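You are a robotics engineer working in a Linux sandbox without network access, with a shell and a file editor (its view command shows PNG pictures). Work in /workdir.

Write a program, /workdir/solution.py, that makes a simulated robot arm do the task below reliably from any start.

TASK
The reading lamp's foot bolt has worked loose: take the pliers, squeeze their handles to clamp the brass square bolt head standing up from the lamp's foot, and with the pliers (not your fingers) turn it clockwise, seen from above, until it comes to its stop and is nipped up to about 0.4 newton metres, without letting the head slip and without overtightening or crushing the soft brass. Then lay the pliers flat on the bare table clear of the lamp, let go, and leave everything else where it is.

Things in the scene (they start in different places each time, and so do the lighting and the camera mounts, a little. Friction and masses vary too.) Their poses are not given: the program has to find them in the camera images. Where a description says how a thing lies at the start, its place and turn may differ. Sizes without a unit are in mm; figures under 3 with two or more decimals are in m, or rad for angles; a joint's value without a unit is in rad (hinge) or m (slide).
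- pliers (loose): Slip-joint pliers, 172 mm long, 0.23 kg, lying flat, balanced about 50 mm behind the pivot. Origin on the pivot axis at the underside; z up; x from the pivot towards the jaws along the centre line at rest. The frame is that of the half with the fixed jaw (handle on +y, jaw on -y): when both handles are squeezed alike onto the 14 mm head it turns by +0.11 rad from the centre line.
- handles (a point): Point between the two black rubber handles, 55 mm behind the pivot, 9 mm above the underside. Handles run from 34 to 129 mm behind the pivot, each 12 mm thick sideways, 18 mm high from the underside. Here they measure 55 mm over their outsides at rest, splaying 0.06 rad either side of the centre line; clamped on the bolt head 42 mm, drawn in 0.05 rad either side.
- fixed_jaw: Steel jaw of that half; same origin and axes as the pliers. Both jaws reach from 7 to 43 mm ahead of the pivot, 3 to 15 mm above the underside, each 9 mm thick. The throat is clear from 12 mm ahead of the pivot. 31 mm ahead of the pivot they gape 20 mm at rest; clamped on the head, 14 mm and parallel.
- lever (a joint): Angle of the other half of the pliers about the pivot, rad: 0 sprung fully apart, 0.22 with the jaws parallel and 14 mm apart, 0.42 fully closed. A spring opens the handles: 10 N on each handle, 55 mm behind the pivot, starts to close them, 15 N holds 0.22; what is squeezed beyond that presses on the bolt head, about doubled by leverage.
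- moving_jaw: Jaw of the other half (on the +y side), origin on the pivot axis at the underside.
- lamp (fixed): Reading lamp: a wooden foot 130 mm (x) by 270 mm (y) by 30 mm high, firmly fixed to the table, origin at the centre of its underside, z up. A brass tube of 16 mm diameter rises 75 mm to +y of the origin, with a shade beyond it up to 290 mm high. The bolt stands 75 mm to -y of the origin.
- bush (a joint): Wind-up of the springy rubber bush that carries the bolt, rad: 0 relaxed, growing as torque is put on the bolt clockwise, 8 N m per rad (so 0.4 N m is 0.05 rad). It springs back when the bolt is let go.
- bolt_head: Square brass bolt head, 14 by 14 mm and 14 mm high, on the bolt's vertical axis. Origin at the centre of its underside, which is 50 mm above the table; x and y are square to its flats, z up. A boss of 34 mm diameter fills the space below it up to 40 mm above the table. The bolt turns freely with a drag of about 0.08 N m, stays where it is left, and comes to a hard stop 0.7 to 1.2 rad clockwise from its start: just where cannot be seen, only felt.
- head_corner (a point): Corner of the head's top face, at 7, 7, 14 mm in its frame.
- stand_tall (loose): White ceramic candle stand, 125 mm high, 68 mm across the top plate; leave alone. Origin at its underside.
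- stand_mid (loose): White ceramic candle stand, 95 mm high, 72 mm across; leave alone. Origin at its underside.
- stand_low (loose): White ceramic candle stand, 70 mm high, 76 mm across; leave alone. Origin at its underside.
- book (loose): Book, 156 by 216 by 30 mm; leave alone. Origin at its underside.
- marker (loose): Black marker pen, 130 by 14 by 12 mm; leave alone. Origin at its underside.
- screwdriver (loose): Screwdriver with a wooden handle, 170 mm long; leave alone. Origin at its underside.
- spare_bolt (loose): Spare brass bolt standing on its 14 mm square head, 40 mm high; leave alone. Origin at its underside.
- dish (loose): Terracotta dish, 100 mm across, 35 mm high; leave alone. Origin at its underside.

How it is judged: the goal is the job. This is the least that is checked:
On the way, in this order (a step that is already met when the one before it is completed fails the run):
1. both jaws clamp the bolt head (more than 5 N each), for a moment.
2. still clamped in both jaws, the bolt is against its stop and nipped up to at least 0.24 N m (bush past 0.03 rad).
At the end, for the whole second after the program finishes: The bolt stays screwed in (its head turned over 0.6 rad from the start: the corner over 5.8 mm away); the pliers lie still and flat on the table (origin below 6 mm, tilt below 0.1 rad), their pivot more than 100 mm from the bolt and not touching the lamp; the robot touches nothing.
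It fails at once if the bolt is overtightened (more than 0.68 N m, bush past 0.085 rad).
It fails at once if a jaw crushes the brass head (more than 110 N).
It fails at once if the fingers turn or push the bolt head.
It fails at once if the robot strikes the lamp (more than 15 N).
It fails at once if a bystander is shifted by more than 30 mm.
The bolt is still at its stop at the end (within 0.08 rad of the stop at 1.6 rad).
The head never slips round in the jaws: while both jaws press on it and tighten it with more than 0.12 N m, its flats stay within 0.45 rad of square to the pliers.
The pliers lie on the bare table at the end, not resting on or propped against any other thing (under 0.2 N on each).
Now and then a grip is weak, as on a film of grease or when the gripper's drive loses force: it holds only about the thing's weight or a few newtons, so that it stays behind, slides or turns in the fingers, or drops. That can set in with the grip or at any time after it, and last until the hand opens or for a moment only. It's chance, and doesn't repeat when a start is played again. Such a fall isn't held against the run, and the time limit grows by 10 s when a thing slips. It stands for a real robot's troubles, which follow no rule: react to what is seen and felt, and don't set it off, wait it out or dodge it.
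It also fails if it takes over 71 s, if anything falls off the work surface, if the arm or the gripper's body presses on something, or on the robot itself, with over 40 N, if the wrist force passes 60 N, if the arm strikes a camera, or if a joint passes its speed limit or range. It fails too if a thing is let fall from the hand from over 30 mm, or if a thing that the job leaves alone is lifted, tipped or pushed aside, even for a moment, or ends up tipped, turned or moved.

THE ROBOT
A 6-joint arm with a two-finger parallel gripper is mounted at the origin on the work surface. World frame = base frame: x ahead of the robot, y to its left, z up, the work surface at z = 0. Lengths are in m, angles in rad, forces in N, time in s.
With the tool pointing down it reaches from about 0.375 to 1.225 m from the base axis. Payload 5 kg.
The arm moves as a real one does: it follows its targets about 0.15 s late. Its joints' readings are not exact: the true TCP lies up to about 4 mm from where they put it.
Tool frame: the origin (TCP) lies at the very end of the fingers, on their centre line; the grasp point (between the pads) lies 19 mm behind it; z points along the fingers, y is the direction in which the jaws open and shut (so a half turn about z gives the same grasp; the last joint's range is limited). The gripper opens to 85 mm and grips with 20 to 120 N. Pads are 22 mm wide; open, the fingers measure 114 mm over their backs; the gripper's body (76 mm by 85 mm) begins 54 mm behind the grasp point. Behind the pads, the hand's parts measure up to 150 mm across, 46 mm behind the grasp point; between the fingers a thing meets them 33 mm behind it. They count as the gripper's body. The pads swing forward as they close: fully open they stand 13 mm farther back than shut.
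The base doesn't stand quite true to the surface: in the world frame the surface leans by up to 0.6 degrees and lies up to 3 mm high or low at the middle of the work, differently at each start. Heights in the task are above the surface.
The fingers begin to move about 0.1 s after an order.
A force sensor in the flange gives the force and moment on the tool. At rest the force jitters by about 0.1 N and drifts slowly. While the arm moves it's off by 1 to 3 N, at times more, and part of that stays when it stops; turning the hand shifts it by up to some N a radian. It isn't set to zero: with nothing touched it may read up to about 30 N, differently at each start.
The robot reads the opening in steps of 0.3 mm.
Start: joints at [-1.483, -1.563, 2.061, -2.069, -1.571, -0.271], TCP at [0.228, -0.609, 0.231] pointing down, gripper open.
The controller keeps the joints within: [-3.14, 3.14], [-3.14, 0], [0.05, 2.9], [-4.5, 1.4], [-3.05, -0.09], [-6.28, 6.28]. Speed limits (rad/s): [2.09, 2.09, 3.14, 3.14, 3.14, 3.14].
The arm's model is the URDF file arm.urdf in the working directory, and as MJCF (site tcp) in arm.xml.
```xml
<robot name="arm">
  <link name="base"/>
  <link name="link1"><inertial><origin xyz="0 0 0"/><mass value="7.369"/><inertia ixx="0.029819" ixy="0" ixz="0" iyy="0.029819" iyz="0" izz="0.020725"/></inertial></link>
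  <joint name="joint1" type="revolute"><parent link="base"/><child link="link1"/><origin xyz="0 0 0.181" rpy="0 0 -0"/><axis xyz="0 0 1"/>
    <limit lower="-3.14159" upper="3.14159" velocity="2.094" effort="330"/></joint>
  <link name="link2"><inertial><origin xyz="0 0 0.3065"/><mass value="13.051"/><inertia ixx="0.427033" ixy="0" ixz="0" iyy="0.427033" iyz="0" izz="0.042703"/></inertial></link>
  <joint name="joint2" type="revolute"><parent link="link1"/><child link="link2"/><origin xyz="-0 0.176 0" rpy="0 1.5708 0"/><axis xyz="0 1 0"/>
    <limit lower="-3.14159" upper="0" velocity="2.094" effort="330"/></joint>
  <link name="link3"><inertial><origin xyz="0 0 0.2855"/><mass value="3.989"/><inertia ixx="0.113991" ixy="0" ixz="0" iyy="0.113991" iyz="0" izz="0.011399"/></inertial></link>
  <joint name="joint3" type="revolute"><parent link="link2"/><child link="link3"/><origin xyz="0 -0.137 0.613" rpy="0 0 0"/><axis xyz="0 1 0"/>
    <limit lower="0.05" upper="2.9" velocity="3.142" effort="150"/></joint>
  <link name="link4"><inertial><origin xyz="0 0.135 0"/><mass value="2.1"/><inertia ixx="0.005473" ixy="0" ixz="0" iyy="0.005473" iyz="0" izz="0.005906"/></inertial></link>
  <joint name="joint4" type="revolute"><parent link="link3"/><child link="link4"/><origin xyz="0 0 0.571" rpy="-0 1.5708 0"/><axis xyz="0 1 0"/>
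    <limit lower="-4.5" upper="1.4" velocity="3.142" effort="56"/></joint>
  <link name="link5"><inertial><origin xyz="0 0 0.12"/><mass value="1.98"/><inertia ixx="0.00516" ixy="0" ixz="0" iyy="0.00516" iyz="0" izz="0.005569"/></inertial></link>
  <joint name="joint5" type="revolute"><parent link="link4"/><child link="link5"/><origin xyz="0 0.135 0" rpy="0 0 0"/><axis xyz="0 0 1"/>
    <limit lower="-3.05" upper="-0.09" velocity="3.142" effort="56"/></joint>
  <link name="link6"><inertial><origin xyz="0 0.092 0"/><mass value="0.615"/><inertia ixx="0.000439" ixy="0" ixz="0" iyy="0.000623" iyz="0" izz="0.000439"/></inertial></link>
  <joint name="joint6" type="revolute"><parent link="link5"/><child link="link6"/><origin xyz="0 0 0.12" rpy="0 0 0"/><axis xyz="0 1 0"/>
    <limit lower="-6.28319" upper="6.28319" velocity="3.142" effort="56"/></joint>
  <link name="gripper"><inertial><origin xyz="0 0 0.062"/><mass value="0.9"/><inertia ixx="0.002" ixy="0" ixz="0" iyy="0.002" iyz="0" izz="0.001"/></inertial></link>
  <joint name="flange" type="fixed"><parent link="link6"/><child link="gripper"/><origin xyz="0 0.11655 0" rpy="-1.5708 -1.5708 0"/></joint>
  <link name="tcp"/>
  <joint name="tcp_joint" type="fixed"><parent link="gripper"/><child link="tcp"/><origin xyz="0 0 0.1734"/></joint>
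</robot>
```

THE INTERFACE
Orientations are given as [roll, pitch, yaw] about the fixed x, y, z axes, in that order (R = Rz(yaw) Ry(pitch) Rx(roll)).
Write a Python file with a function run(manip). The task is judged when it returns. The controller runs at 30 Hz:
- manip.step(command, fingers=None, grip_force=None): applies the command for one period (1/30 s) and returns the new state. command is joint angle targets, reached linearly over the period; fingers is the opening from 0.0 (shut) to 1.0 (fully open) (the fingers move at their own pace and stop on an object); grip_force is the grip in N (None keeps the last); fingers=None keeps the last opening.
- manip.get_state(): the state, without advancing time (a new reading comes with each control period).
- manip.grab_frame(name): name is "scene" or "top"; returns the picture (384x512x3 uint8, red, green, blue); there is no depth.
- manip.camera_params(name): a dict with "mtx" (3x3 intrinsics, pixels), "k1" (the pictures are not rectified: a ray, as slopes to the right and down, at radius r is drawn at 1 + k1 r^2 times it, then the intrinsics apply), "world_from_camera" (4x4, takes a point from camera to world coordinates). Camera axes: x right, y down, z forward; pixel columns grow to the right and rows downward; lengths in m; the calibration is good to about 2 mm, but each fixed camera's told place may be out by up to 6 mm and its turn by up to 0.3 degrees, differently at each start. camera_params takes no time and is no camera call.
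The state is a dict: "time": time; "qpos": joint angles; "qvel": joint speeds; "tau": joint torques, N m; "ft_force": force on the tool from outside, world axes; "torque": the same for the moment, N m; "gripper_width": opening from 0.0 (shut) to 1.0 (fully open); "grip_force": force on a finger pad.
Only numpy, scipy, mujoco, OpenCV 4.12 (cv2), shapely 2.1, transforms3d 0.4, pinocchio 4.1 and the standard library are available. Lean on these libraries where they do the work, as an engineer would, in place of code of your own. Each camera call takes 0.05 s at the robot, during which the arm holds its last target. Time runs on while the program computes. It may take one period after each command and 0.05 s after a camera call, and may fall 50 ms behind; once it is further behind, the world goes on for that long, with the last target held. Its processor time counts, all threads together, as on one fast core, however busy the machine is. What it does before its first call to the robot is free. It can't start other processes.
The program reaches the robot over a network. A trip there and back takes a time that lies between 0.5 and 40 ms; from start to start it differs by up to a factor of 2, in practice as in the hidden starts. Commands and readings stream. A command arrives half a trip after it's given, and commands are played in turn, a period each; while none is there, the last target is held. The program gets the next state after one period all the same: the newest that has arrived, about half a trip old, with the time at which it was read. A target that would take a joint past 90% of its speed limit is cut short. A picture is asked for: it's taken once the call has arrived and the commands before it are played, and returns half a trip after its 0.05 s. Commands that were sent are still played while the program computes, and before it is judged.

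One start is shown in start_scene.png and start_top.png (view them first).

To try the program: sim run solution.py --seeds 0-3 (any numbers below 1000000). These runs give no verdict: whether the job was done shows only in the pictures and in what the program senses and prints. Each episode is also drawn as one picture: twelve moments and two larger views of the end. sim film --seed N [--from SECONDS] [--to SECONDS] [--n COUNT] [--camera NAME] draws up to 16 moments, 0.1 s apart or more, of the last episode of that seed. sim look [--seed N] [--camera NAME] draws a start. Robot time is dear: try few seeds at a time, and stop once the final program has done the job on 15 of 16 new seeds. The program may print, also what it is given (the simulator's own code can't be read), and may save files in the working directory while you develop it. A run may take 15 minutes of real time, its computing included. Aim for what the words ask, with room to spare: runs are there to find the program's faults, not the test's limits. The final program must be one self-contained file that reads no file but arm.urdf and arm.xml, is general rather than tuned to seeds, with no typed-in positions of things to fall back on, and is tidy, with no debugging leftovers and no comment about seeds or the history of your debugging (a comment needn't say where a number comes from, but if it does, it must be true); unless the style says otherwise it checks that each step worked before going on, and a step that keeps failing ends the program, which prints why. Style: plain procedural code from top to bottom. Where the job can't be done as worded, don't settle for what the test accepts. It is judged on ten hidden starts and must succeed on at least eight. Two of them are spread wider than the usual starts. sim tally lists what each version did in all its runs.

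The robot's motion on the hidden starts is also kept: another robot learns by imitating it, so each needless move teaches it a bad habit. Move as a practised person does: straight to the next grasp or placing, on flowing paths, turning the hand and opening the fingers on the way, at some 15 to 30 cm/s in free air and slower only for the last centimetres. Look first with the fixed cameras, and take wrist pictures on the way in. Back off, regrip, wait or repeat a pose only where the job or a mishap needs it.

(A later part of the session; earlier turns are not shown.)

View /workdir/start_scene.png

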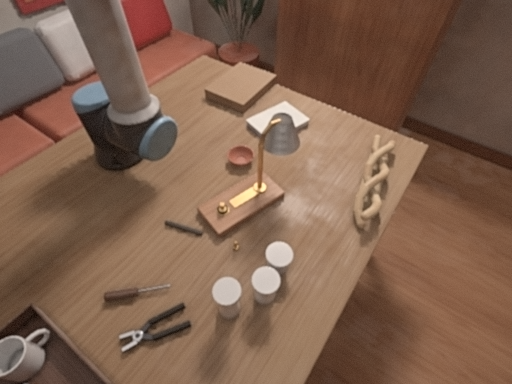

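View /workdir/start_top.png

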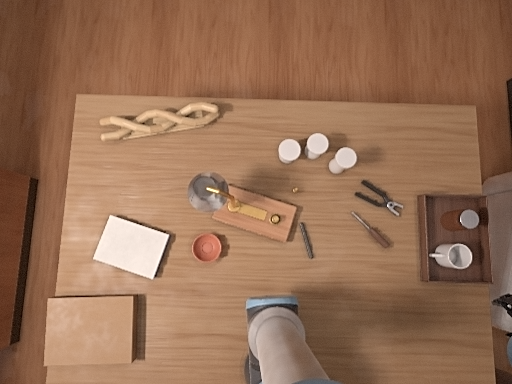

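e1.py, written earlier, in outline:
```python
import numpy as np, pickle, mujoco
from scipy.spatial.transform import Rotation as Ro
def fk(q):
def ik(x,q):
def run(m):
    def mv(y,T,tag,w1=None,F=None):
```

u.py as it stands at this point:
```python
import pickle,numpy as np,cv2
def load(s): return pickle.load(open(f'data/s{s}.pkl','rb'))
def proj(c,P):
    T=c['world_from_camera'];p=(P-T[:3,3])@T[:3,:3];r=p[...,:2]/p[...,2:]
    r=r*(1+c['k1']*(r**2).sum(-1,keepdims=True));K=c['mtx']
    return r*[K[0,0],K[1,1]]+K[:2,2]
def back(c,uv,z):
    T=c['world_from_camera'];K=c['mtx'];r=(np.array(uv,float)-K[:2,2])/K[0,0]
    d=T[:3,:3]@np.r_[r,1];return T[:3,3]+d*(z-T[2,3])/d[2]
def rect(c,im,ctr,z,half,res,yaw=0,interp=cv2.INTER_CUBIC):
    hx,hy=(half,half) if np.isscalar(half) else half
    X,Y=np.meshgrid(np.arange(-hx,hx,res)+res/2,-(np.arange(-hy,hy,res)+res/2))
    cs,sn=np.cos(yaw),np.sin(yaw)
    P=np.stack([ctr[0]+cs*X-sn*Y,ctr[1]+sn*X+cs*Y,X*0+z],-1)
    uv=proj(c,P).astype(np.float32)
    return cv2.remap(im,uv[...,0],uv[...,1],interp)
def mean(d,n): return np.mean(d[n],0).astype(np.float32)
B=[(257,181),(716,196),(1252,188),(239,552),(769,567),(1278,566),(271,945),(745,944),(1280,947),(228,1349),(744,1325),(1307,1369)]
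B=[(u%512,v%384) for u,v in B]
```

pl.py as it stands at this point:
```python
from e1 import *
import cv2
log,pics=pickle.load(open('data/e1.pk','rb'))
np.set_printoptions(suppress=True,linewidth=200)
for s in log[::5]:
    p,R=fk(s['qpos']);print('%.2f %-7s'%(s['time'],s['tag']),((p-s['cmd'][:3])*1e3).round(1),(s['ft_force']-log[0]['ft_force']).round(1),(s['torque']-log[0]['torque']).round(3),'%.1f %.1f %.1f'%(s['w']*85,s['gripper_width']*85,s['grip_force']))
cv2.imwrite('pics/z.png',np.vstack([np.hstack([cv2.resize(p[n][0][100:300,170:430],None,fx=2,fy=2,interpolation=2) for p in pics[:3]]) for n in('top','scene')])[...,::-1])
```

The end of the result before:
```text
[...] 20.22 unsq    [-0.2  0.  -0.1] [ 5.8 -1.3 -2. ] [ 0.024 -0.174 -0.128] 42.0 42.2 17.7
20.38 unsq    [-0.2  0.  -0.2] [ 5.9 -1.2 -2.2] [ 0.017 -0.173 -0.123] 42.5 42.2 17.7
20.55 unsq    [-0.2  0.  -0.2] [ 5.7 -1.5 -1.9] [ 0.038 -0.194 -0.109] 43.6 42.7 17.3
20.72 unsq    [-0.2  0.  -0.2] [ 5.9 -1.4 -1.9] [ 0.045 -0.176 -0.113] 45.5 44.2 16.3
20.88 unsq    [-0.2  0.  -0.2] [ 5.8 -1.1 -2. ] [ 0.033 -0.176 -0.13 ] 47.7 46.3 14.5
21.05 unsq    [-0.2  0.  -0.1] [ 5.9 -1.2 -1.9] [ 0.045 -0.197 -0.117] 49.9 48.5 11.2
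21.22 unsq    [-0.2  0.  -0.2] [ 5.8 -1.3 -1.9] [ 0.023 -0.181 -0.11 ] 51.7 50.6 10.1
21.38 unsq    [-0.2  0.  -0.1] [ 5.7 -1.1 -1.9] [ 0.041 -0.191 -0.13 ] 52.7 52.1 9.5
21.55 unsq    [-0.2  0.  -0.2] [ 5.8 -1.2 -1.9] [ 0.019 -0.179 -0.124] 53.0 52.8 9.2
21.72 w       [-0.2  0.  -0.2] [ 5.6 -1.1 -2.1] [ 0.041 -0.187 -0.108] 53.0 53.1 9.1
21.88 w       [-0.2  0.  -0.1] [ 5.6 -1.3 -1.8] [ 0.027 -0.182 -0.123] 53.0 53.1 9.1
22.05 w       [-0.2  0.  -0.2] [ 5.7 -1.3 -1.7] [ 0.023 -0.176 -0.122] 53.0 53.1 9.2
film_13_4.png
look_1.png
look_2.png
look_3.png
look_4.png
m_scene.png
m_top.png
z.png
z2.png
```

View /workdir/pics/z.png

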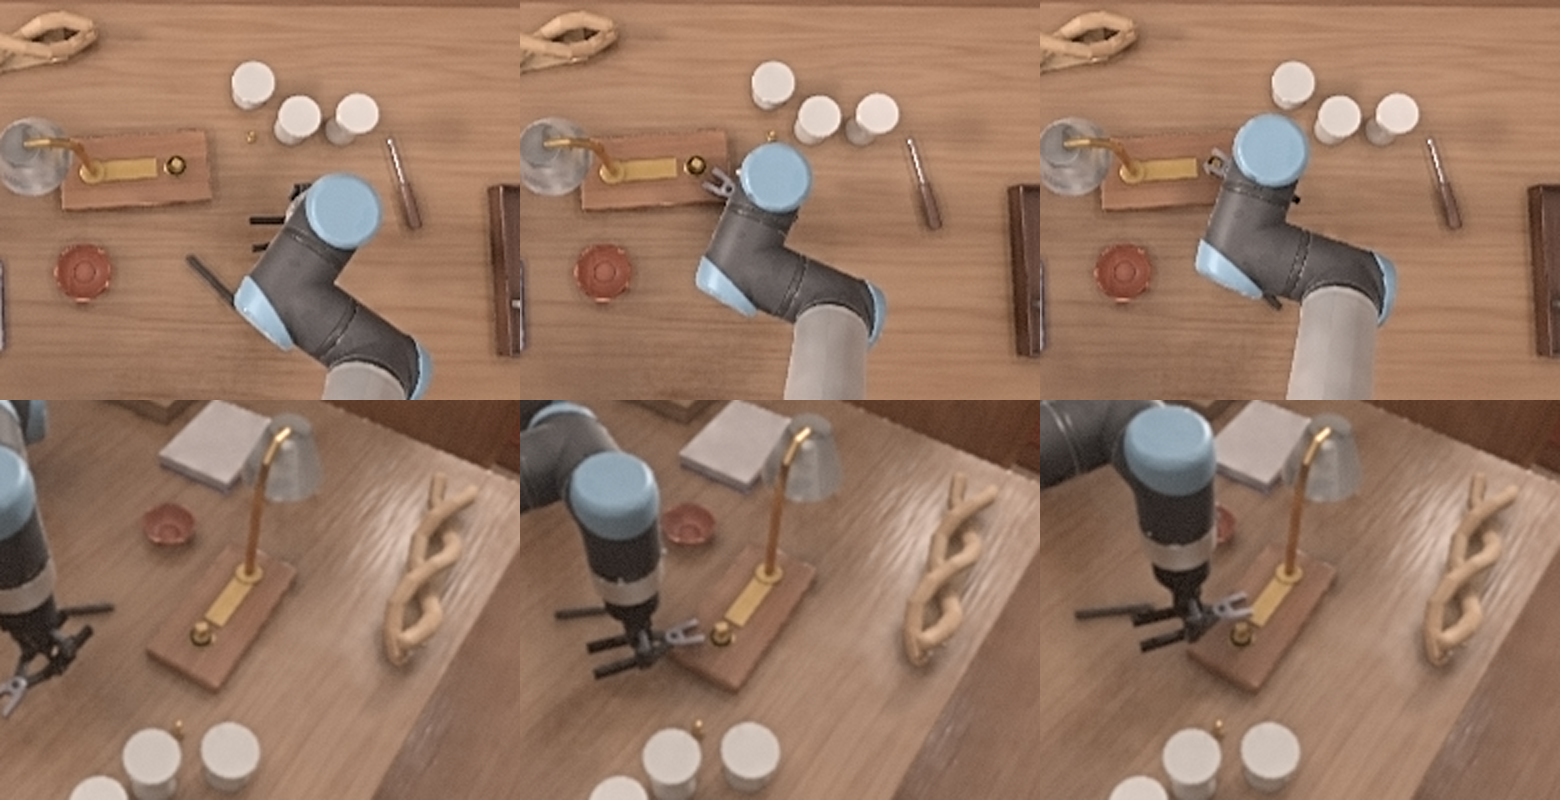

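```bash
cd /workdir; sed -e 's/log\[::5\]/log[150:166]+log[216:228]/' pl.py | sed '$d' > p2.py; python3 p2.py; cat > p3.py <<'E'
from e1 import *
from scipy.signal import lfilter
log,pics=pickle.load(open('data/e1.pk','rb'))
L=log[:140];t=np.array([s['time'] for s in L]);c=np.array([s['cmd'][2] for s in L]);z=np.array([fk(s['qpos'])[0][2] for s in L])
from scipy.optimize import nnls
A=np.stack([c[14-k:len(c)-k] for k in range(14)],1);print(nnls(A,z[14:])[0].round(2))
E
python3 p3.py
```

View /workdir/pics/film_13_4.png

```text
5.03 close   [0. 0. 0.] [-0.2  1.4  0.4] [0.048 0.002 0.021] 68.0 71.3 0.0
5.06 close   [0. 0. 0.] [-0.1  1.2  0.3] [ 0.051 -0.004  0.027] 66.6 70.5 0.0
5.09 close   [-0.  0. -0.] [-0.4  1.4  0.2] [ 0.057 -0.008  0.032] 65.1 69.5 0.0
5.12 close   [-0.  0. -0.] [-0.2  1.4  0.3] [0.031 0.002 0.008] 63.7 68.5 0.0
5.16 close   [ 0. -0.  0.] [-0.1  1.3  0.4] [ 0.06  -0.017  0.019] 62.3 67.2 0.0
5.19 close   [ 0.1 -0.   0.1] [1.4 1.3 1.7] [ 0.071 -0.327  0.016] 61.0 65.7 0.4
5.22 close   [ 0.2 -0.1  0.1] [1.6 1.3 1.8] [ 0.045 -0.333  0.009] 59.9 64.2 0.4
5.26 close   [ 0.3 -0.1  0.2] [1.2 1.  1.9] [ 0.031 -0.25   0.004] 59.1 62.7 0.4
5.29 close   [ 0.2 -0.2  0.2] [-19.3   4.5  33.4] [ 1.025  6.635 -0.148] 58.5 61.7 15.8
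5.33 close   [-0.1 -0.2  0.2] [-19.7   6.9  39.8] [ 1.593  6.771 -0.214] 58.2 61.2 19.5
5.36 close   [-0.2 -0.2  0.3] [-19.6   6.5  38.5] [ 1.384  6.627 -0.205] 58.0 60.9 19.0
5.39 close   [-0.2 -0.2  0.3] [-19.9   6.1  38.1] [ 1.301  6.654 -0.199] 58.0 60.9 18.8
5.42 close2  [-0.3 -0.2  0.3] [-19.7   6.1  37.7] [ 1.275  6.699 -0.191] 58.0 60.7 18.7
5.46 close2  [-0.3 -0.2  0.4] [-19.6   5.9  37.7] [ 1.27   6.702 -0.183] 58.0 60.7 18.7
5.49 close2  [-0.3 -0.2  0.4] [-19.7   6.   37.9] [ 1.281  6.715 -0.183] 58.0 60.7 18.7
5.53 close2  [-0.3 -0.2  0.4] [-19.6   5.9  37.6] [ 1.249  6.677 -0.163] 58.0 60.7 18.6
7.22 lift    [-0.3 -0.2  0.3] [-19.8   5.8  37.6] [ 1.255  6.684 -0.191] 52.0 60.7 18.6
7.26 lift    [-0.3 -0.2  0.1] [-19.6   5.9  37.7] [ 1.263  6.691 -0.183] 52.0 60.7 18.6
7.29 lift    [-0.3 -0.2 -0.5] [-19.8   5.6  37.4] [ 1.232  6.729 -0.181] 52.0 60.7 18.6
7.33 lift    [-0.3 -0.2 -1.5] [-20.    5.5  36.9] [ 1.132  6.805 -0.185] 52.0 60.7 18.3
7.36 lift    [-0.4 -0.2 -3.1] [-21.3   4.2  34.5] [ 0.78   7.09  -0.137] 52.0 60.4 17.2
7.39 lift    [-0.6 -0.2 -5.1] [-23.9   1.4  29.6] [ 0.036  7.719 -0.045] 52.0 59.7 14.9
7.42 lift    [-0.5 -0.3 -7.3] [-22.6  -0.8  22.4] [-0.391  6.407  0.019] 52.0 56.6 12.3
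7.46 lift    [-0.3 -0.4 -9.8] [-0.8 -0.6  1.1] [-0.421  0.253  0.027] 52.0 52.8 10.2
7.49 lift    [ -0.3  -0.1 -12.7] [-0.4  1.5 -3.4] [ 0.1   -0.02   0.043] 52.0 52.3 9.5
7.53 lift    [ -0.3   0.1 -15.6] [-0.1  1.2 -3.2] [ 0.036 -0.003  0.015] 52.0 52.1 9.5
7.56 lift    [ -0.3   0.1 -18.3] [-0.3  1.5 -3. ] [ 0.077 -0.008  0.04 ] 52.0 52.1 9.5
7.59 lift    [ -0.3   0.2 -20.9] [-0.9  1.1 -3.1] [0.046 0.009 0.019] 52.0 52.1 9.5
[0.02 0.   0.   0.41 0.11 0.11 0.25 0.01 0.   0.08 0.   0.   0.   0.02]
```

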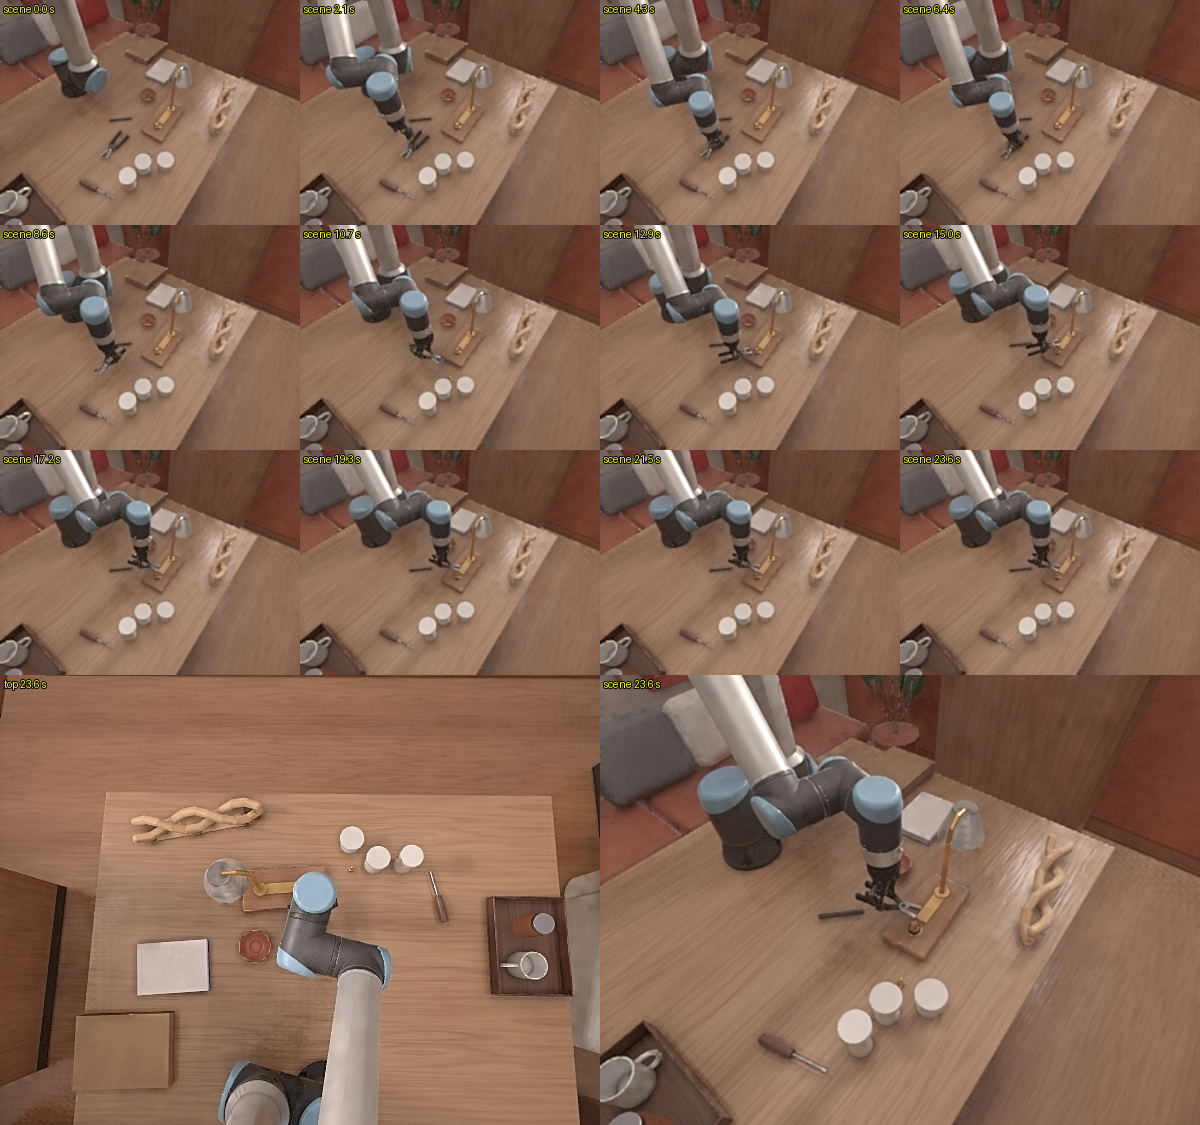

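```bash
cd /workdir; python3 - <<'E'
s=open('e1.py').read()
s=s[:s.index("    pl=(init")]+'''    mv([.40,-.10,.1,-1.57],2,'go',1,20);mv([.40,-.10,.012,-1.57],.8,'go')
    for ww in (85,72,53):
        mv(x,.5,'w',ww/85);mv(x,.4,'w');f0=log[-1]['ft_force'][2]
        while log[-1]['ft_force'][2]-f0<3 and x[2]>-.022: mv(x-[0,0,.00015,0],.034,'p')
        print(ww,end=' ')
        n=len(log);mv(x+[0,0,.007,0],.5,'u')
        print([(round(fk(s['qpos'])[0][2]*1e3,2).item(),round(s['ft_force'][2]-f0,1).item()) for s in log[n-3:n+10]])
'''
open('e2.py','w').write(s)
E
sim run e2.py --seeds 4; sim run e2.py --seeds 0;  sim run e2.py --seeds 3
```

```text
seed 4: ran (13.74 s)
  peaks (forces smoothed over 0.04 s; joint_speed as a share of its limit): {'wrist_N': 37.73, 'joint_speed': 0.41}
  printed:
    [ 0.2282459  -0.60862605  0.23133992 -1.21199407]
    85 [(-6.94, -0.6), (-7.08, -0.7), (-7.22, 5.0), (-7.33, 16.6), (-7.42, 26.9), (-7.47, 34.5), (-7.5, 37.7), (-7.48, 35.1), (-7.39, 25.4), (-7.24, 7.8), (-6.97, -0.9), (-6.52, -0.8), (-5.94, -0.8)]
    72 [(-2.19, 0.2), (-2.34, 0.4), (-2.48, 3.8), (-2.59, 14.6), (-2.68, 24.4), (-2.74, 31.7), (-2.76, 34.8), (-2.74, 32.4), (-2.66, 23.0), (-2.5, 6.4), (-2.23, 0.2), (-1.78, -0.3), (-1.2, -0.4)]
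    53 [(2.56, 0.2), (2.41, 0.3), (2.27, 4.6), (2.17, 15.7), (2.08, 25.1), (2.02, 32.6), (2.0, 36.4), (2.02, 33.3), (2.11, 23.2), (2.26, 6.8), (2.52, -0.1), (2.97, -0.3), (3.55, -0.1)]
seed 4 drawn, picture: /workdir/pics/film_14_4.png
1 run
seed 0: ran (14.34 s)
  peaks (forces smoothed over 0.04 s; joint_speed as a share of its limit): {'wrist_N': 49.6, 'joint_speed': 0.41}
  printed:
    [ 0.22824175 -0.60862542  0.2313401  -1.21199041]
    85 [(-9.64, 0.1), (-9.79, 0.4), (-9.91, 9.5), (-10.0, 21.4), (-10.08, 36.3), (-10.12, 46.0), (-10.14, 49.0), (-10.11, 44.1), (-10.03, 28.9), (-9.9, 7.5), (-9.65, 0.3), (-9.21, 0.0), (-8.63, -0.2)]
    72 [(-4.89, 0.5), (-5.03, 0.5), (-5.16, 7.1), (-5.25, 18.4), (-5.33, 31.9), (-5.38, 40.8), (-5.39, 44.1), (-5.37, 39.8), (-5.29, 26.4), (-5.16, 6.6), (-4.9, 0.5), (-4.47, -0.1), (-3.89, -0.3)]
    53 [(-0.14, 0.5), (-0.29, 0.9), (-0.4, 9.3), (-0.48, 24.7), (-0.55, 36.9), (-0.6, 45.8), (-0.61, 49.1), (-0.58, 44.4), (-0.51, 30.9), (-0.38, 8.0), (-0.13, 0.4), (0.3, 0.5), (0.87, 0.4)]
seed 0 drawn, picture: /workdir/pics/film_15_0.png
1 run
seed 3: ran (15.65 s)
  peaks (forces smoothed over 0.04 s; joint_speed as a share of its limit): {'wrist_N': 43.04, 'joint_speed': 0.41}
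  printed:
    [ 0.22824802 -0.60862871  0.23134301 -1.21199352]
    85 [(-15.45, 0.4), (-15.59, 2.9), (-15.7, 13.5), (-15.79, 22.4), (-15.87, 30.7), (-15.94, 37.5), (-15.97, 41.1), (-15.97, 40.1), (-15.9, 33.2), (-15.77, 19.1), (-15.55, 0.5), (-15.18, -0.3), (-14.64, -0.3)]
    72 [(-10.7, 0.0), (-10.85, 0.1), (-10.98, 6.4), (-11.07, 13.6), (-11.16, 20.4), (-11.23, 26.1), (-11.27, 29.4), (-11.26, 28.9), (-11.19, 23.8), (-11.07, 13.1), (-10.85, 0.2), (-10.46, 0.3), (-9.91, 0.6)]
    53 [(-5.95, 0.5), (-6.1, 0.7), (-6.24, 3.8), (-6.34, 11.4), (-6.43, 18.7), (-6.5, 24.6), (-6.53, 28.2), (-6.53, 27.8), (-6.47, 22.5), (-6.34, 11.6), (-6.12, 0.1), (-5.71, 0.2), (-5.16, 0.5)]
seed 3 drawn, picture: /workdir/pics/film_16_3.png
1 run
```

```bash
cd /workdir; cat > part1.py <<'E'
"""Tighten the lamp's foot bolt with the pliers, then lay the pliers down.

Poses are vectors [x, y, z, roll, pitch, yaw]. The hand's pose has its origin at the TCP, z up
and x towards the jaws of the pliers it holds. Shapes are drawn in mm; all else is in SI units.
"""
from types import SimpleNamespace

import cv2
import mujoco
import numpy as np
import shapely
from scipy.spatial.transform import Rotation

cv2.setNumThreads(1)
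MODEL = mujoco.MjModel.from_xml_path("arm.xml")
DATA = mujoco.MjData(MODEL)

MM = 0.001
DT = 1 / 30
LAG = 0.16                  # the arm follows its targets this late
CAMERAS = {"top": 0.45, "scene": 0.85}      # lens blur, pixels
SEARCH_AREA = (0.15, -0.62, 0.95, 0.55)     # x and y bounds of the part of the table searched

STROKE = 0.085
OPEN = 0.078                # opening that passes over the handles
HOLD = 0.0525               # opening at which the pliers' spring holds them, jaws still apart
LIGHT_GRIP, CLAMP_GRIP = 20, 45
GRASP_BACK = 0.048          # pads' centre behind the pivot
GRASP_HEIGHT = 0.002        # TCP above the pliers' underside
BITE = 0.030                # bolt axis ahead of the pivot when clamped
STAND_OFF = 0.064           # bolt axis ahead of the pivot when taking aim
WORK_HEIGHT = 0.048         # pliers' underside when the jaws are level with the head
DRAG, TIGHT = 0.08, 0.40    # bolt torques, N m


# ---------------------------------------------------------------- geometry

def wrap(angle, period=2 * np.pi):
    return (angle + period / 2) % period - period / 2


def rotation(pose):
    return Rotation.from_euler("xyz", pose[3:]).as_matrix()


def place(pose, points):
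    """World coordinates of points given in the frame of a pose."""
    return np.asarray(points) @ rotation(pose).T + pose[:3]


def shifted(pose, x=0.0, y=0.0, z=0.0):
    """The pose moved along its own axes."""
    return np.r_[place(pose, [x, y, z]), pose[3:]]


def level_pose(xy, z, yaw):
    return np.array([xy[0], xy[1], z, 0, 0, yaw])


def turned(points, angle):
    c, s = np.cos(angle), np.sin(angle)
    return np.asarray(points) @ np.array([[c, s], [-s, c]])


def bar(start, end, width):
    start, end = np.array(start, float), np.array(end, float)
    side = turned(end - start, np.pi / 2) * width / 2 / np.linalg.norm(end - start)
    return np.array([start + side, end + side, end - side, start - side])


def disc(radius, centre=(0, 0)):
    angles = np.linspace(0, 2 * np.pi, 20, endpoint=False)
    return radius * np.c_[np.cos(angles), np.sin(angles)] + centre


def prism(outline, bottom, top):
    """Corners (m) of an upright prism drawn in mm: the lower face, then the upper."""
    return np.c_[np.vstack([outline, outline]), np.repeat([bottom, top], len(outline))] * MM


def footprint(pose, outline):
    return shapely.Polygon(turned(outline * MM, pose[5]) + pose[:2])


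def pliers_shape(lever=0.0):
    """Prisms in drawing order, each with the paint numbers of its top and its sides."""
    shanks, handles, jaws = [], [], []
    for s in (1, -1):
        shanks.append(turned(bar((-35, s * 19.5), (-6, s * 3), 13), s * lever / 2))
        handles.append(turned(bar((-34, s * 20.2), (-128, s * 25.9), 11.5), s * lever / 2))
        jaws.append(turned(bar((7, -s * 11.5), (43, -s * 11.5), 9), s * (lever / 2 - 0.11)))
    return ([(prism(p, 3, 15), 1, 2) for p in shanks] + [(prism(p, 1, 17), 3, 3) for p in handles]
            + [(prism(p, 3, 15), 4, 5) for p in jaws + [disc(13)]]
            + [(prism(p, 15, 15), 4, 4) for p in jaws] + [(prism(disc(5), 15, 18), 6, 6)])


def bolt_shape(head_turn):
    """Brass plate, washer, bush, cap, shank and head, in the lamp's axes about the bolt."""
    return [(prism(bar((0, 38), (0, 135), 34), 30, 31), 1, 1), (prism(disc(21), 30, 34), 2, 2),
            (prism(disc(16.5), 34, 39.5), 3, 4), (prism(disc(13), 39.5, 40.5), 5, 5),
            (prism(disc(6), 40.5, 50), 6, 6),
            (prism(turned(bar((-7, 0), (7, 0), 14), head_turn), 50, 64), 7, 8)]


LAMP_FOOT = bar((0, -60), (0, 210), 130)
LAMP_BRASS = [(disc(19), 1), (bar((0, 35), (0, 135), 35), 1), (disc(21, (0, 150)), 1)]
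PLIERS_SHADES = [(corners[len(corners) // 2:, :2] / MM, {1: -0.7, 3: -1, 4: 1, 6: -0.5}[paint])
                 for corners, paint, _ in pliers_shape()]


# ---------------------------------------------------------------- pictures

def project(camera, points):
    frame, mtx = camera["world_from_camera"], camera["mtx"]
    local = (points - frame[:3, 3]) @ frame[:3, :3]
    rays = local[..., :2] / np.maximum(local[..., 2:], 0.05)
    rays = rays * (1 + camera["k1"] * np.minimum((rays ** 2).sum(-1, keepdims=True), 2))
    return rays * np.diag(mtx)[:2] + mtx[:2, 2]


def sample(camera, image, points):
    """The image's values at a 2-D array of world points."""
    pixels = project(camera, points).astype(np.float32)
    return cv2.remap(image, pixels, None, cv2.INTER_LINEAR, borderMode=cv2.BORDER_REPLICATE)


def table_grid(height, cell):
    x0, y0, x1, y1 = SEARCH_AREA
    x, y = np.meshgrid(np.arange(x0, x1, cell), np.arange(y0, y1, cell))
    return np.dstack([x, y, np.full_like(x, height)])


def log_colour(image):
    return np.log(cv2.GaussianBlur(image, (0, 0), 0.8).clip(5))


def yellowness(image):
    return log_colour(image) @ np.float32([-0.6, 1, -0.4])


def stencil(pattern, yaw, cell):
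    """Draws a flat pattern. Returns the drawing, its mask and the origin's column and row."""
    outlines = [turned(outline, yaw) * MM / cell for outline, _ in pattern]
    margin = round(0.010 / cell)
    origin = margin + 1 - np.floor(np.vstack(outlines).min(0)).astype(int)
    size = np.ceil(np.vstack(outlines).max(0)).astype(int) + origin + margin + 2
    fine = np.zeros(4 * size[::-1], np.float32)
    for outline, (_, value) in zip(outlines, pattern):
        corners = np.int32(np.round(((outline + origin) * 4 + 1.5) * 16))
        cv2.fillConvexPoly(fine, corners, value, shift=4)
    drawing = cv2.resize(fine, tuple(size), interpolation=cv2.INTER_AREA)
    drawing = cv2.GaussianBlur(drawing, (0, 0), 0.002 / cell)
    mask = cv2.dilate(np.uint8(abs(drawing) > 0.1), np.ones((2 * margin + 1,) * 2))
    return drawing, mask, origin


def search(camera, image, pattern, height):
    """Best match of a flat pattern lying at a height: its level pose and the correlation."""
    cell = 0.005
    grid = table_grid(height, cell)
    plan = sample(camera, image, grid)
    plan -= plan.mean()
    best, pose = -1.0, None
    for yaw in np.linspace(-np.pi, np.pi, 48, endpoint=False):
        drawing, mask, origin = stencil(pattern, yaw, cell)
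        scores = cv2.matchTemplate(plan, drawing, cv2.TM_CCOEFF_NORMED, mask=mask)
        _, score, _, (col, row) = cv2.minMaxLoc(np.where(abs(scores) <= 1, scores, 0))
        if score > best:
            best, pose = score, level_pose(grid[row + origin[1], col + origin[0]], 0, yaw)
    return pose, best


def render(view, shape, pose, corner, size):
    """How much of each pixel of a window each paint covers; paint 0 is the background."""
    scale = 8 if size[0] * size[1] < 1500 else 4
    paints = np.zeros((size[1] * scale, size[0] * scale), np.uint8)
    pixels = project(view.camera, place(pose, np.vstack([part[0] for part in shape])))
    pixels = np.int32(np.round(((pixels - corner + 0.5) * scale - 0.5) * 16))
    for corners, top, side in shape:
        own, pixels = pixels[:len(corners)], pixels[len(corners):]
        cv2.fillConvexPoly(paints, cv2.convexHull(own), side, shift=4)
        cv2.fillConvexPoly(paints, own[len(own) // 2:], top, shift=4)
    cover = cv2.merge([cv2.resize(cv2.compare(paints, paint, cv2.CMP_EQ), tuple(size),
                                  interpolation=cv2.INTER_AREA)
                       for paint in range(shape[-1][2] + 1)])
    cover = cv2.GaussianBlur(np.float32(cover) / 255, (5, 5), view.blur)
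    return 1.4 * cover - 0.4 * cv2.GaussianBlur(cover, (7, 7), 1.2)     # the cameras sharpen


def mute_shading(colours):
    """Weights hue above brightness, which shadows change."""
    usual = np.median(colours, axis=0)
    return colours - 0.55 * np.outer(colours @ usual, usual) / (usual @ usual)


def unexplained(layers, colours):
    """What is left of the pixels' colours when each layer is given the colour that fits best."""
    layers = np.float64(layers)
    normal = layers.T @ layers + 1e-3 * np.eye(layers.shape[1])
    return colours - layers @ np.linalg.solve(normal, layers.T @ colours)


def fit(misfits, start, steps, spread, rounds=6, expected=None):
    """Robust Gauss-Newton fit to several views, with a Gaussian prior on the parameters.

    The difference steps are wide because the renderer is piecewise constant.
    """
    x, steps = np.array(start, float), np.array(steps)
    expected = x.copy() if expected is None else expected
    for _ in range(rounds):
        rows, values = [np.diag(steps / spread)], [(x - expected) / spread]
        for misfit in misfits:
            left = misfit(x)
            power = (left ** 2).sum(1, keepdims=True)
            weight = 1 / np.sqrt(6 * np.median(power) + power + 1e-9)
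            slopes = [(misfit(x + step) - misfit(x - step)) * weight / 2 for step in np.diag(steps)]
            rows.append(np.stack([slope.ravel() for slope in slopes], 1))
            values.append((left * weight).ravel())
        change = -np.linalg.lstsq(np.vstack(rows), np.concatenate(values), rcond=None)[0]
        x += change * steps * min(1.3, 4 / max(abs(change).max(), 1e-9))
        if abs(change).max() < 0.12:
            break
    return x


# ---------------------------------------------------------------- the lamp and its bolt

def fit_brass(view, pose):
    """Refines the lamp's pose (origin under the bolt) on the brass parts of its foot."""
    cell = 0.002
    drawing, mask, origin = stencil(LAMP_BRASS, 0, cell)
    rows, cols = np.nonzero(mask)
    points = np.c_[(np.c_[cols, rows] - origin) * cell, np.full(len(rows), 0.031)]
    layers = np.c_[drawing[rows, cols], np.ones(len(rows))]
    yellow = yellowness(view.image)

    def misfit(x):
        seen = sample(view.camera, yellow, place(level_pose(x, 0, x[2]), points)[:, None])
        return unexplained(layers, seen / seen.std())

    x = fit([misfit], pose[[0, 1, 5]], [0.001, 0.001, 0.01], [0.05, 0.05, 0.5], rounds=15)
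    return level_pose(x, 0, x[2])


def fit_bolt(view, lamp, head_turn):
    """The bolt's place in one view, and that view's vote on the head's turn on the lamp.

    The vote is a complex number: its angle is four times the turn, its size the evidence.
    """
    boss, head = project(view.camera, place(lamp, [[0, 0, 0.04], [0, 0, 0.06]]))
    corner = np.round(boss).astype(int) - 14
    rows, cols = np.mgrid[:28, :28] + corner[::-1, None, None]
    from_boss, from_head = (cols - u + 1j * (rows - v) for u, v in (boss, head))
    used = (abs(from_boss) < 8) | (abs(from_head) < 5.5)
    colours = mute_shading(view.image[rows[used], cols[used]])
    around = np.angle(from_boss[used])
    glints = 0.14 * np.stack([f(k * around) for k in (1, 2, 3, 4) for f in (np.cos, np.sin)], 1)
    across = 0.1 * np.c_[from_head[used].real, from_head[used].imag]

    def misfit(xy, shape):
        cover = render(view, shape, level_pose(xy, 0, lamp[5]), corner, (28, 28))[used]
        layers = [4 * cover, cover[:, [5]] * glints, cover[:, [2]] * glints, cover[:, [8]] * across,
                  cover[:, [0]] * glints[:, :4], cover[:, [3]] * glints[:, :2] / 2]
        return unexplained(np.hstack(layers), colours)

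    xy, turns = lamp[:2], np.linspace(0, np.pi / 2, 12, endpoint=False)
    for _ in range(2):
        shape = bolt_shape(head_turn)
        xy = fit([lambda x: misfit(x, shape)], xy, [0.0006] * 2, [0.004] * 2, expected=lamp[:2])
        costs = np.log([(misfit(xy, bolt_shape(turn)) ** 2).sum() for turn in turns])
        vote = -np.mean(costs * np.exp(4j * turns))
        head_turn = np.angle(vote) / 4
    return xy, vote


def find_lamp(views):
    """The lamp's pose (origin under the bolt) and the head's turn on it, or None.

    Also shifts the cameras' told places so that both agree on where the bolt is.
    """
    middle = -0.65      # the stop at 1.6 rad, less the middle of the bolt's travel
    rough, score = search(views[0].camera, yellowness(views[0].image), LAMP_BRASS, 0.031)
    if score < 0.6:
        return None
    poses = [fit_brass(view, rough) for view in views]
    places, votes = zip(*[fit_bolt(view, pose, middle) for view, pose in zip(views, poses)])
    bolt = np.mean(places, axis=0)
    for view, seen in zip(views, places):
        view.camera["world_from_camera"][:2, 3] += bolt - seen
    head_turn = middle + np.angle(sum(votes) * np.exp(-4j * middle) + 0.02) / 4
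    return level_pose(bolt, 0, np.mean(poses, axis=0)[5]), head_turn


# ---------------------------------------------------------------- the pliers

def hidden_by(view, solids):
    """Mask of the pixels that convex solids cover."""
    mask = np.zeros(view.image.shape[:2], np.uint8)
    for solid in solids:
        cv2.fillConvexPoly(mask, cv2.convexHull(np.int32(np.round(project(view.camera, solid)))), 1)
    return cv2.dilate(mask, np.ones((3, 3))) > 0


def pliers_misfit(view, shape, pose, solids):
    """A function that compares the view with the pliers near a pose, or None if they are hidden."""
    pixels = project(view.camera, place(pose, np.vstack([part[0] for part in shape])))
    corner = np.maximum(pixels.min(0).astype(int) - 5, 0)
    end = np.minimum(pixels.max(0).astype(int) + 7, view.image.shape[1::-1])
    if min(end - corner) < 12:
        return None
    window = np.s_[corner[1]:end[1], corner[0]:end[0]]
    body = render(view, shape, pose, corner, end - corner)[..., 0] < 0.5
    clear = ~hidden_by(view, solids)[window]
    if (body & clear).sum() < 25:
        return None
    used = clear & (cv2.dilate(np.uint8(body), cv2.getStructuringElement(cv2.MORPH_ELLIPSE, (9, 9))) > 0)
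    colours = mute_shading(view.image[window][used])
    spots = np.argwhere(used)
    backdrop = np.c_[np.ones(len(spots)), (spots - spots.mean(0)) / 20, view.empty[window][used] / 100]

    def misfit(trial):
        if trial is None:
            return unexplained(backdrop, colours)
        cover = render(view, shape, trial, corner, end - corner)[used]
        return unexplained(np.c_[cover[:, 1:], cover[:, :1] * backdrop], colours)

    return misfit


def fit_pliers(views, expected, spread, solids, lever=0.0):
    """Fits the pose components that have a spread.

    Returns the pose, and the share of the pictures' detail there that the pliers explain.
    """
    shape, spread = pliers_shape(lever), np.array(spread)
    free = spread > 0
    steps = np.array([0.0012, 0.0012, 0.0015, 0.05, 0.02, 0.015])[free]

    def full(x):
        trial = expected.copy()
        trial[free] = x
        return trial

    pose = expected
    for rounds in (5, 3):
        misfits = [m for m in (pliers_misfit(view, shape, pose, solids) for view in views) if m]
        if not misfits:
            return expected, 0.0
        pose = full(fit([lambda x, m=m: m(full(x)) for m in misfits], pose[free], steps,
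                        spread[free], rounds, expected[free]))
    left, whole = (sum((m(trial) ** 2).sum() for m in misfits) for trial in (pose, None))
    return pose, 1 - left / whole


# ---------------------------------------------------------------- the other things

def find_stands(views):
    """The white candle stands, as (x, y, height)."""
    cell = 0.005
    radius = np.hypot(*np.mgrid[-10:11, -10:11]) * cell
    inside, ring = radius < 0.033, (radius > 0.040) & (radius <= 0.050)
    kernel = np.float32(inside / inside.sum() - ring / ring.sum())
    whites = []
    for view in views:
        red, green, blue = cv2.split(view.image)
        paleness = blue / (red + 1)
        whites.append(((paleness - np.median(paleness)) / 0.2).clip(0, 1) * (green > 0.8 * np.median(green)))
    grids = np.array([table_grid(height, cell) for height in (0.070, 0.095, 0.125)])
    scores = np.array([np.min([cv2.filter2D(sample(view.camera, white, grid), -1, kernel)
                               for view, white in zip(views, whites)], axis=0) for grid in grids])
    stands = []
    while scores.max() > 0.45:
        stands.append(grids.reshape(-1, 3)[scores.argmax()])
        scores[np.linalg.norm(grids[..., :2] - stands[-1][:2], axis=-1) < 0.06] = 0
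    return np.reshape(stands, (-1, 3))


def stand_solids(stands):
    return [prism(disc(39, stand[:2] / MM), 0, stand[2] / MM) for stand in stands]


def find_clutter(view):
    """Mask of the pixels that do not look like the table around them."""
    wood = cv2.medianBlur(np.uint8(view.empty), 61)
    odd = log_colour(view.empty) - log_colour(np.float32(wood))
    mask = ((abs(odd.mean(-1)) > 0.2) | (abs(odd @ [1, 0, -1]) > 0.13)
            | (abs(odd @ [-0.6, 1, -0.4]) > 0.045))
    return np.float32(cv2.morphologyEx(np.uint8(mask), cv2.MORPH_CLOSE, np.ones((7, 7))))

E
cat > t1.py <<'E'
from part1 import *
import u,time,sys
np.set_printoptions(suppress=True,precision=3,linewidth=200)
ims=[]
for s in range(12):
    d=u.load(s);t0=time.process_time()
    views=[SimpleNamespace(camera=d[n+'_p'],blur=b,image=u.mean(d,n)) for n,b in CAMERAS.items()]
    lamp,h=find_lamp(views);t1=time.process_time()
    st=find_stands(views);t2=time.process_time()
    for v in views:v.empty=np.zeros_like(v.image)
    p,sc=search(views[0].camera,views[0].image[...,1:].mean(-1),PLIERS_SHADES,.014);t3=time.process_time()
    p,q=fit_pliers(views,p,[.02,.02,.003,0,0,.2],stand_solids(st));t4=time.process_time()
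    loc=(st-shifted(p,-GRASP_BACK)[:3])@rotation(p)
    print(s,lamp[[0,1,5]],round(h,2),p[[0,1,2,5]],round(sc,2),round(q,2),np.diff([t0,t1,t2,t3,t4]),st[:,2],loc[np.hypot(*loc.T[:2]).argmin()])
    v=views[0];v.empty=v.image;m=find_clutter(v);im=v.image.copy();im[m>0,2]=255
    for x in st:cv2.circle(im,tuple(project(v.camera,x).round().astype(int)),3,(255,0,0),-1)
    ims.append(im[70:330])
cv2.imwrite('pics/z.png',np.vstack([np.hstack(ims[i*3:i*3+3]) for i in range(4)])[...,::-1].astype('u1'))
E
OMP_NUM_THREADS=1 python3 t1.py
```

View /workdir/pics/z.png

```text
0 [ 0.618  0.044 -0.768] -1.19 [ 0.527 -0.285 -0.006 -0.136] 0.74 0.76 [0.445 0.035 0.264 0.112] [0.125 0.125 0.095 0.07 ] [0.169 0.057 0.131]
1 [0.573 0.249 0.758] -0.55 [ 0.397 -0.199 -0.    -1.842] 0.73 0.7 [0.383 0.039 0.264 0.115] [0.125 0.07  0.095 0.125] [-0.056  0.265  0.095]
2 [ 0.596  0.148 -0.237] -0.68 [ 0.551 -0.179 -0.003  2.621] 0.84 0.71 [0.383 0.036 0.265 0.107] [0.125 0.125 0.095 0.07 ] [-0.071 -0.113  0.098]
3 [0.651 0.133 0.166] -0.56 [ 0.458 -0.321 -0.004 -2.351] 0.79 0.76 [0.383 0.034 0.245 0.111] [0.125 0.095 0.125 0.07 ] [-0.141  0.09   0.129]
4 [0.621 0.061 0.093] -0.7 [ 0.507 -0.191 -0.002 -1.493] 0.82 0.81 [0.366 0.034 0.26  0.109] [0.125 0.125 0.095 0.07 ] [0.022 0.196 0.097]
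5 [ 0.61   0.051 -0.106] -0.76 [ 0.459 -0.147 -0.002 -0.764] 0.73 0.69 [0.399 0.038 0.26  0.094] [0.125 0.095 0.07  0.095] [0.276 0.11  0.127]
6 [ 0.645 -0.005 -0.421] -0.31 [ 0.641 -0.329 -0.001 -1.698] 0.79 0.8 [0.375 0.038 0.255 0.083] [0.125 0.125 0.095 0.07 ] [-0.025  0.105  0.126]
7 [ 0.636  0.153 -0.028] -0.7 [ 0.444 -0.295 -0.003 -1.88 ] 0.82 0.82 [0.39  0.036 0.249 0.103] [0.125 0.095 0.07  0.125] [-0.081  0.191  0.128]
8 [0.634 0.033 0.106] -0.7 [ 0.544 -0.23  -0.003 -1.569] 0.87 0.8 [0.365 0.035 0.251 0.074] [0.125 0.125 0.07  0.095] [0.104 0.146 0.128]
9 [0.588 0.154 0.349] -0.58 [ 0.585 -0.171  0.    -1.082] 0.77 0.73 [0.39  0.033 0.25  0.132] [0.125 0.07  0.095] [0.168 0.09  0.125]
10 [ 0.629  0.131 -0.063] -0.69 [ 0.535 -0.177 -0.004  2.459] 0.83 0.74 [0.384 0.036 0.252 0.104] [0.125 0.095 0.095 0.07 ] [-0.063 -0.125  0.099]
11 [ 0.488 -0.021 -0.169] -0.7 [ 0.373 -0.211 -0.001 -2.98 ] 0.77 0.76 [0.366 0.034 0.252 0.088] [0.125 0.125 0.095 0.095] [-0.226  0.1    0.126]
```

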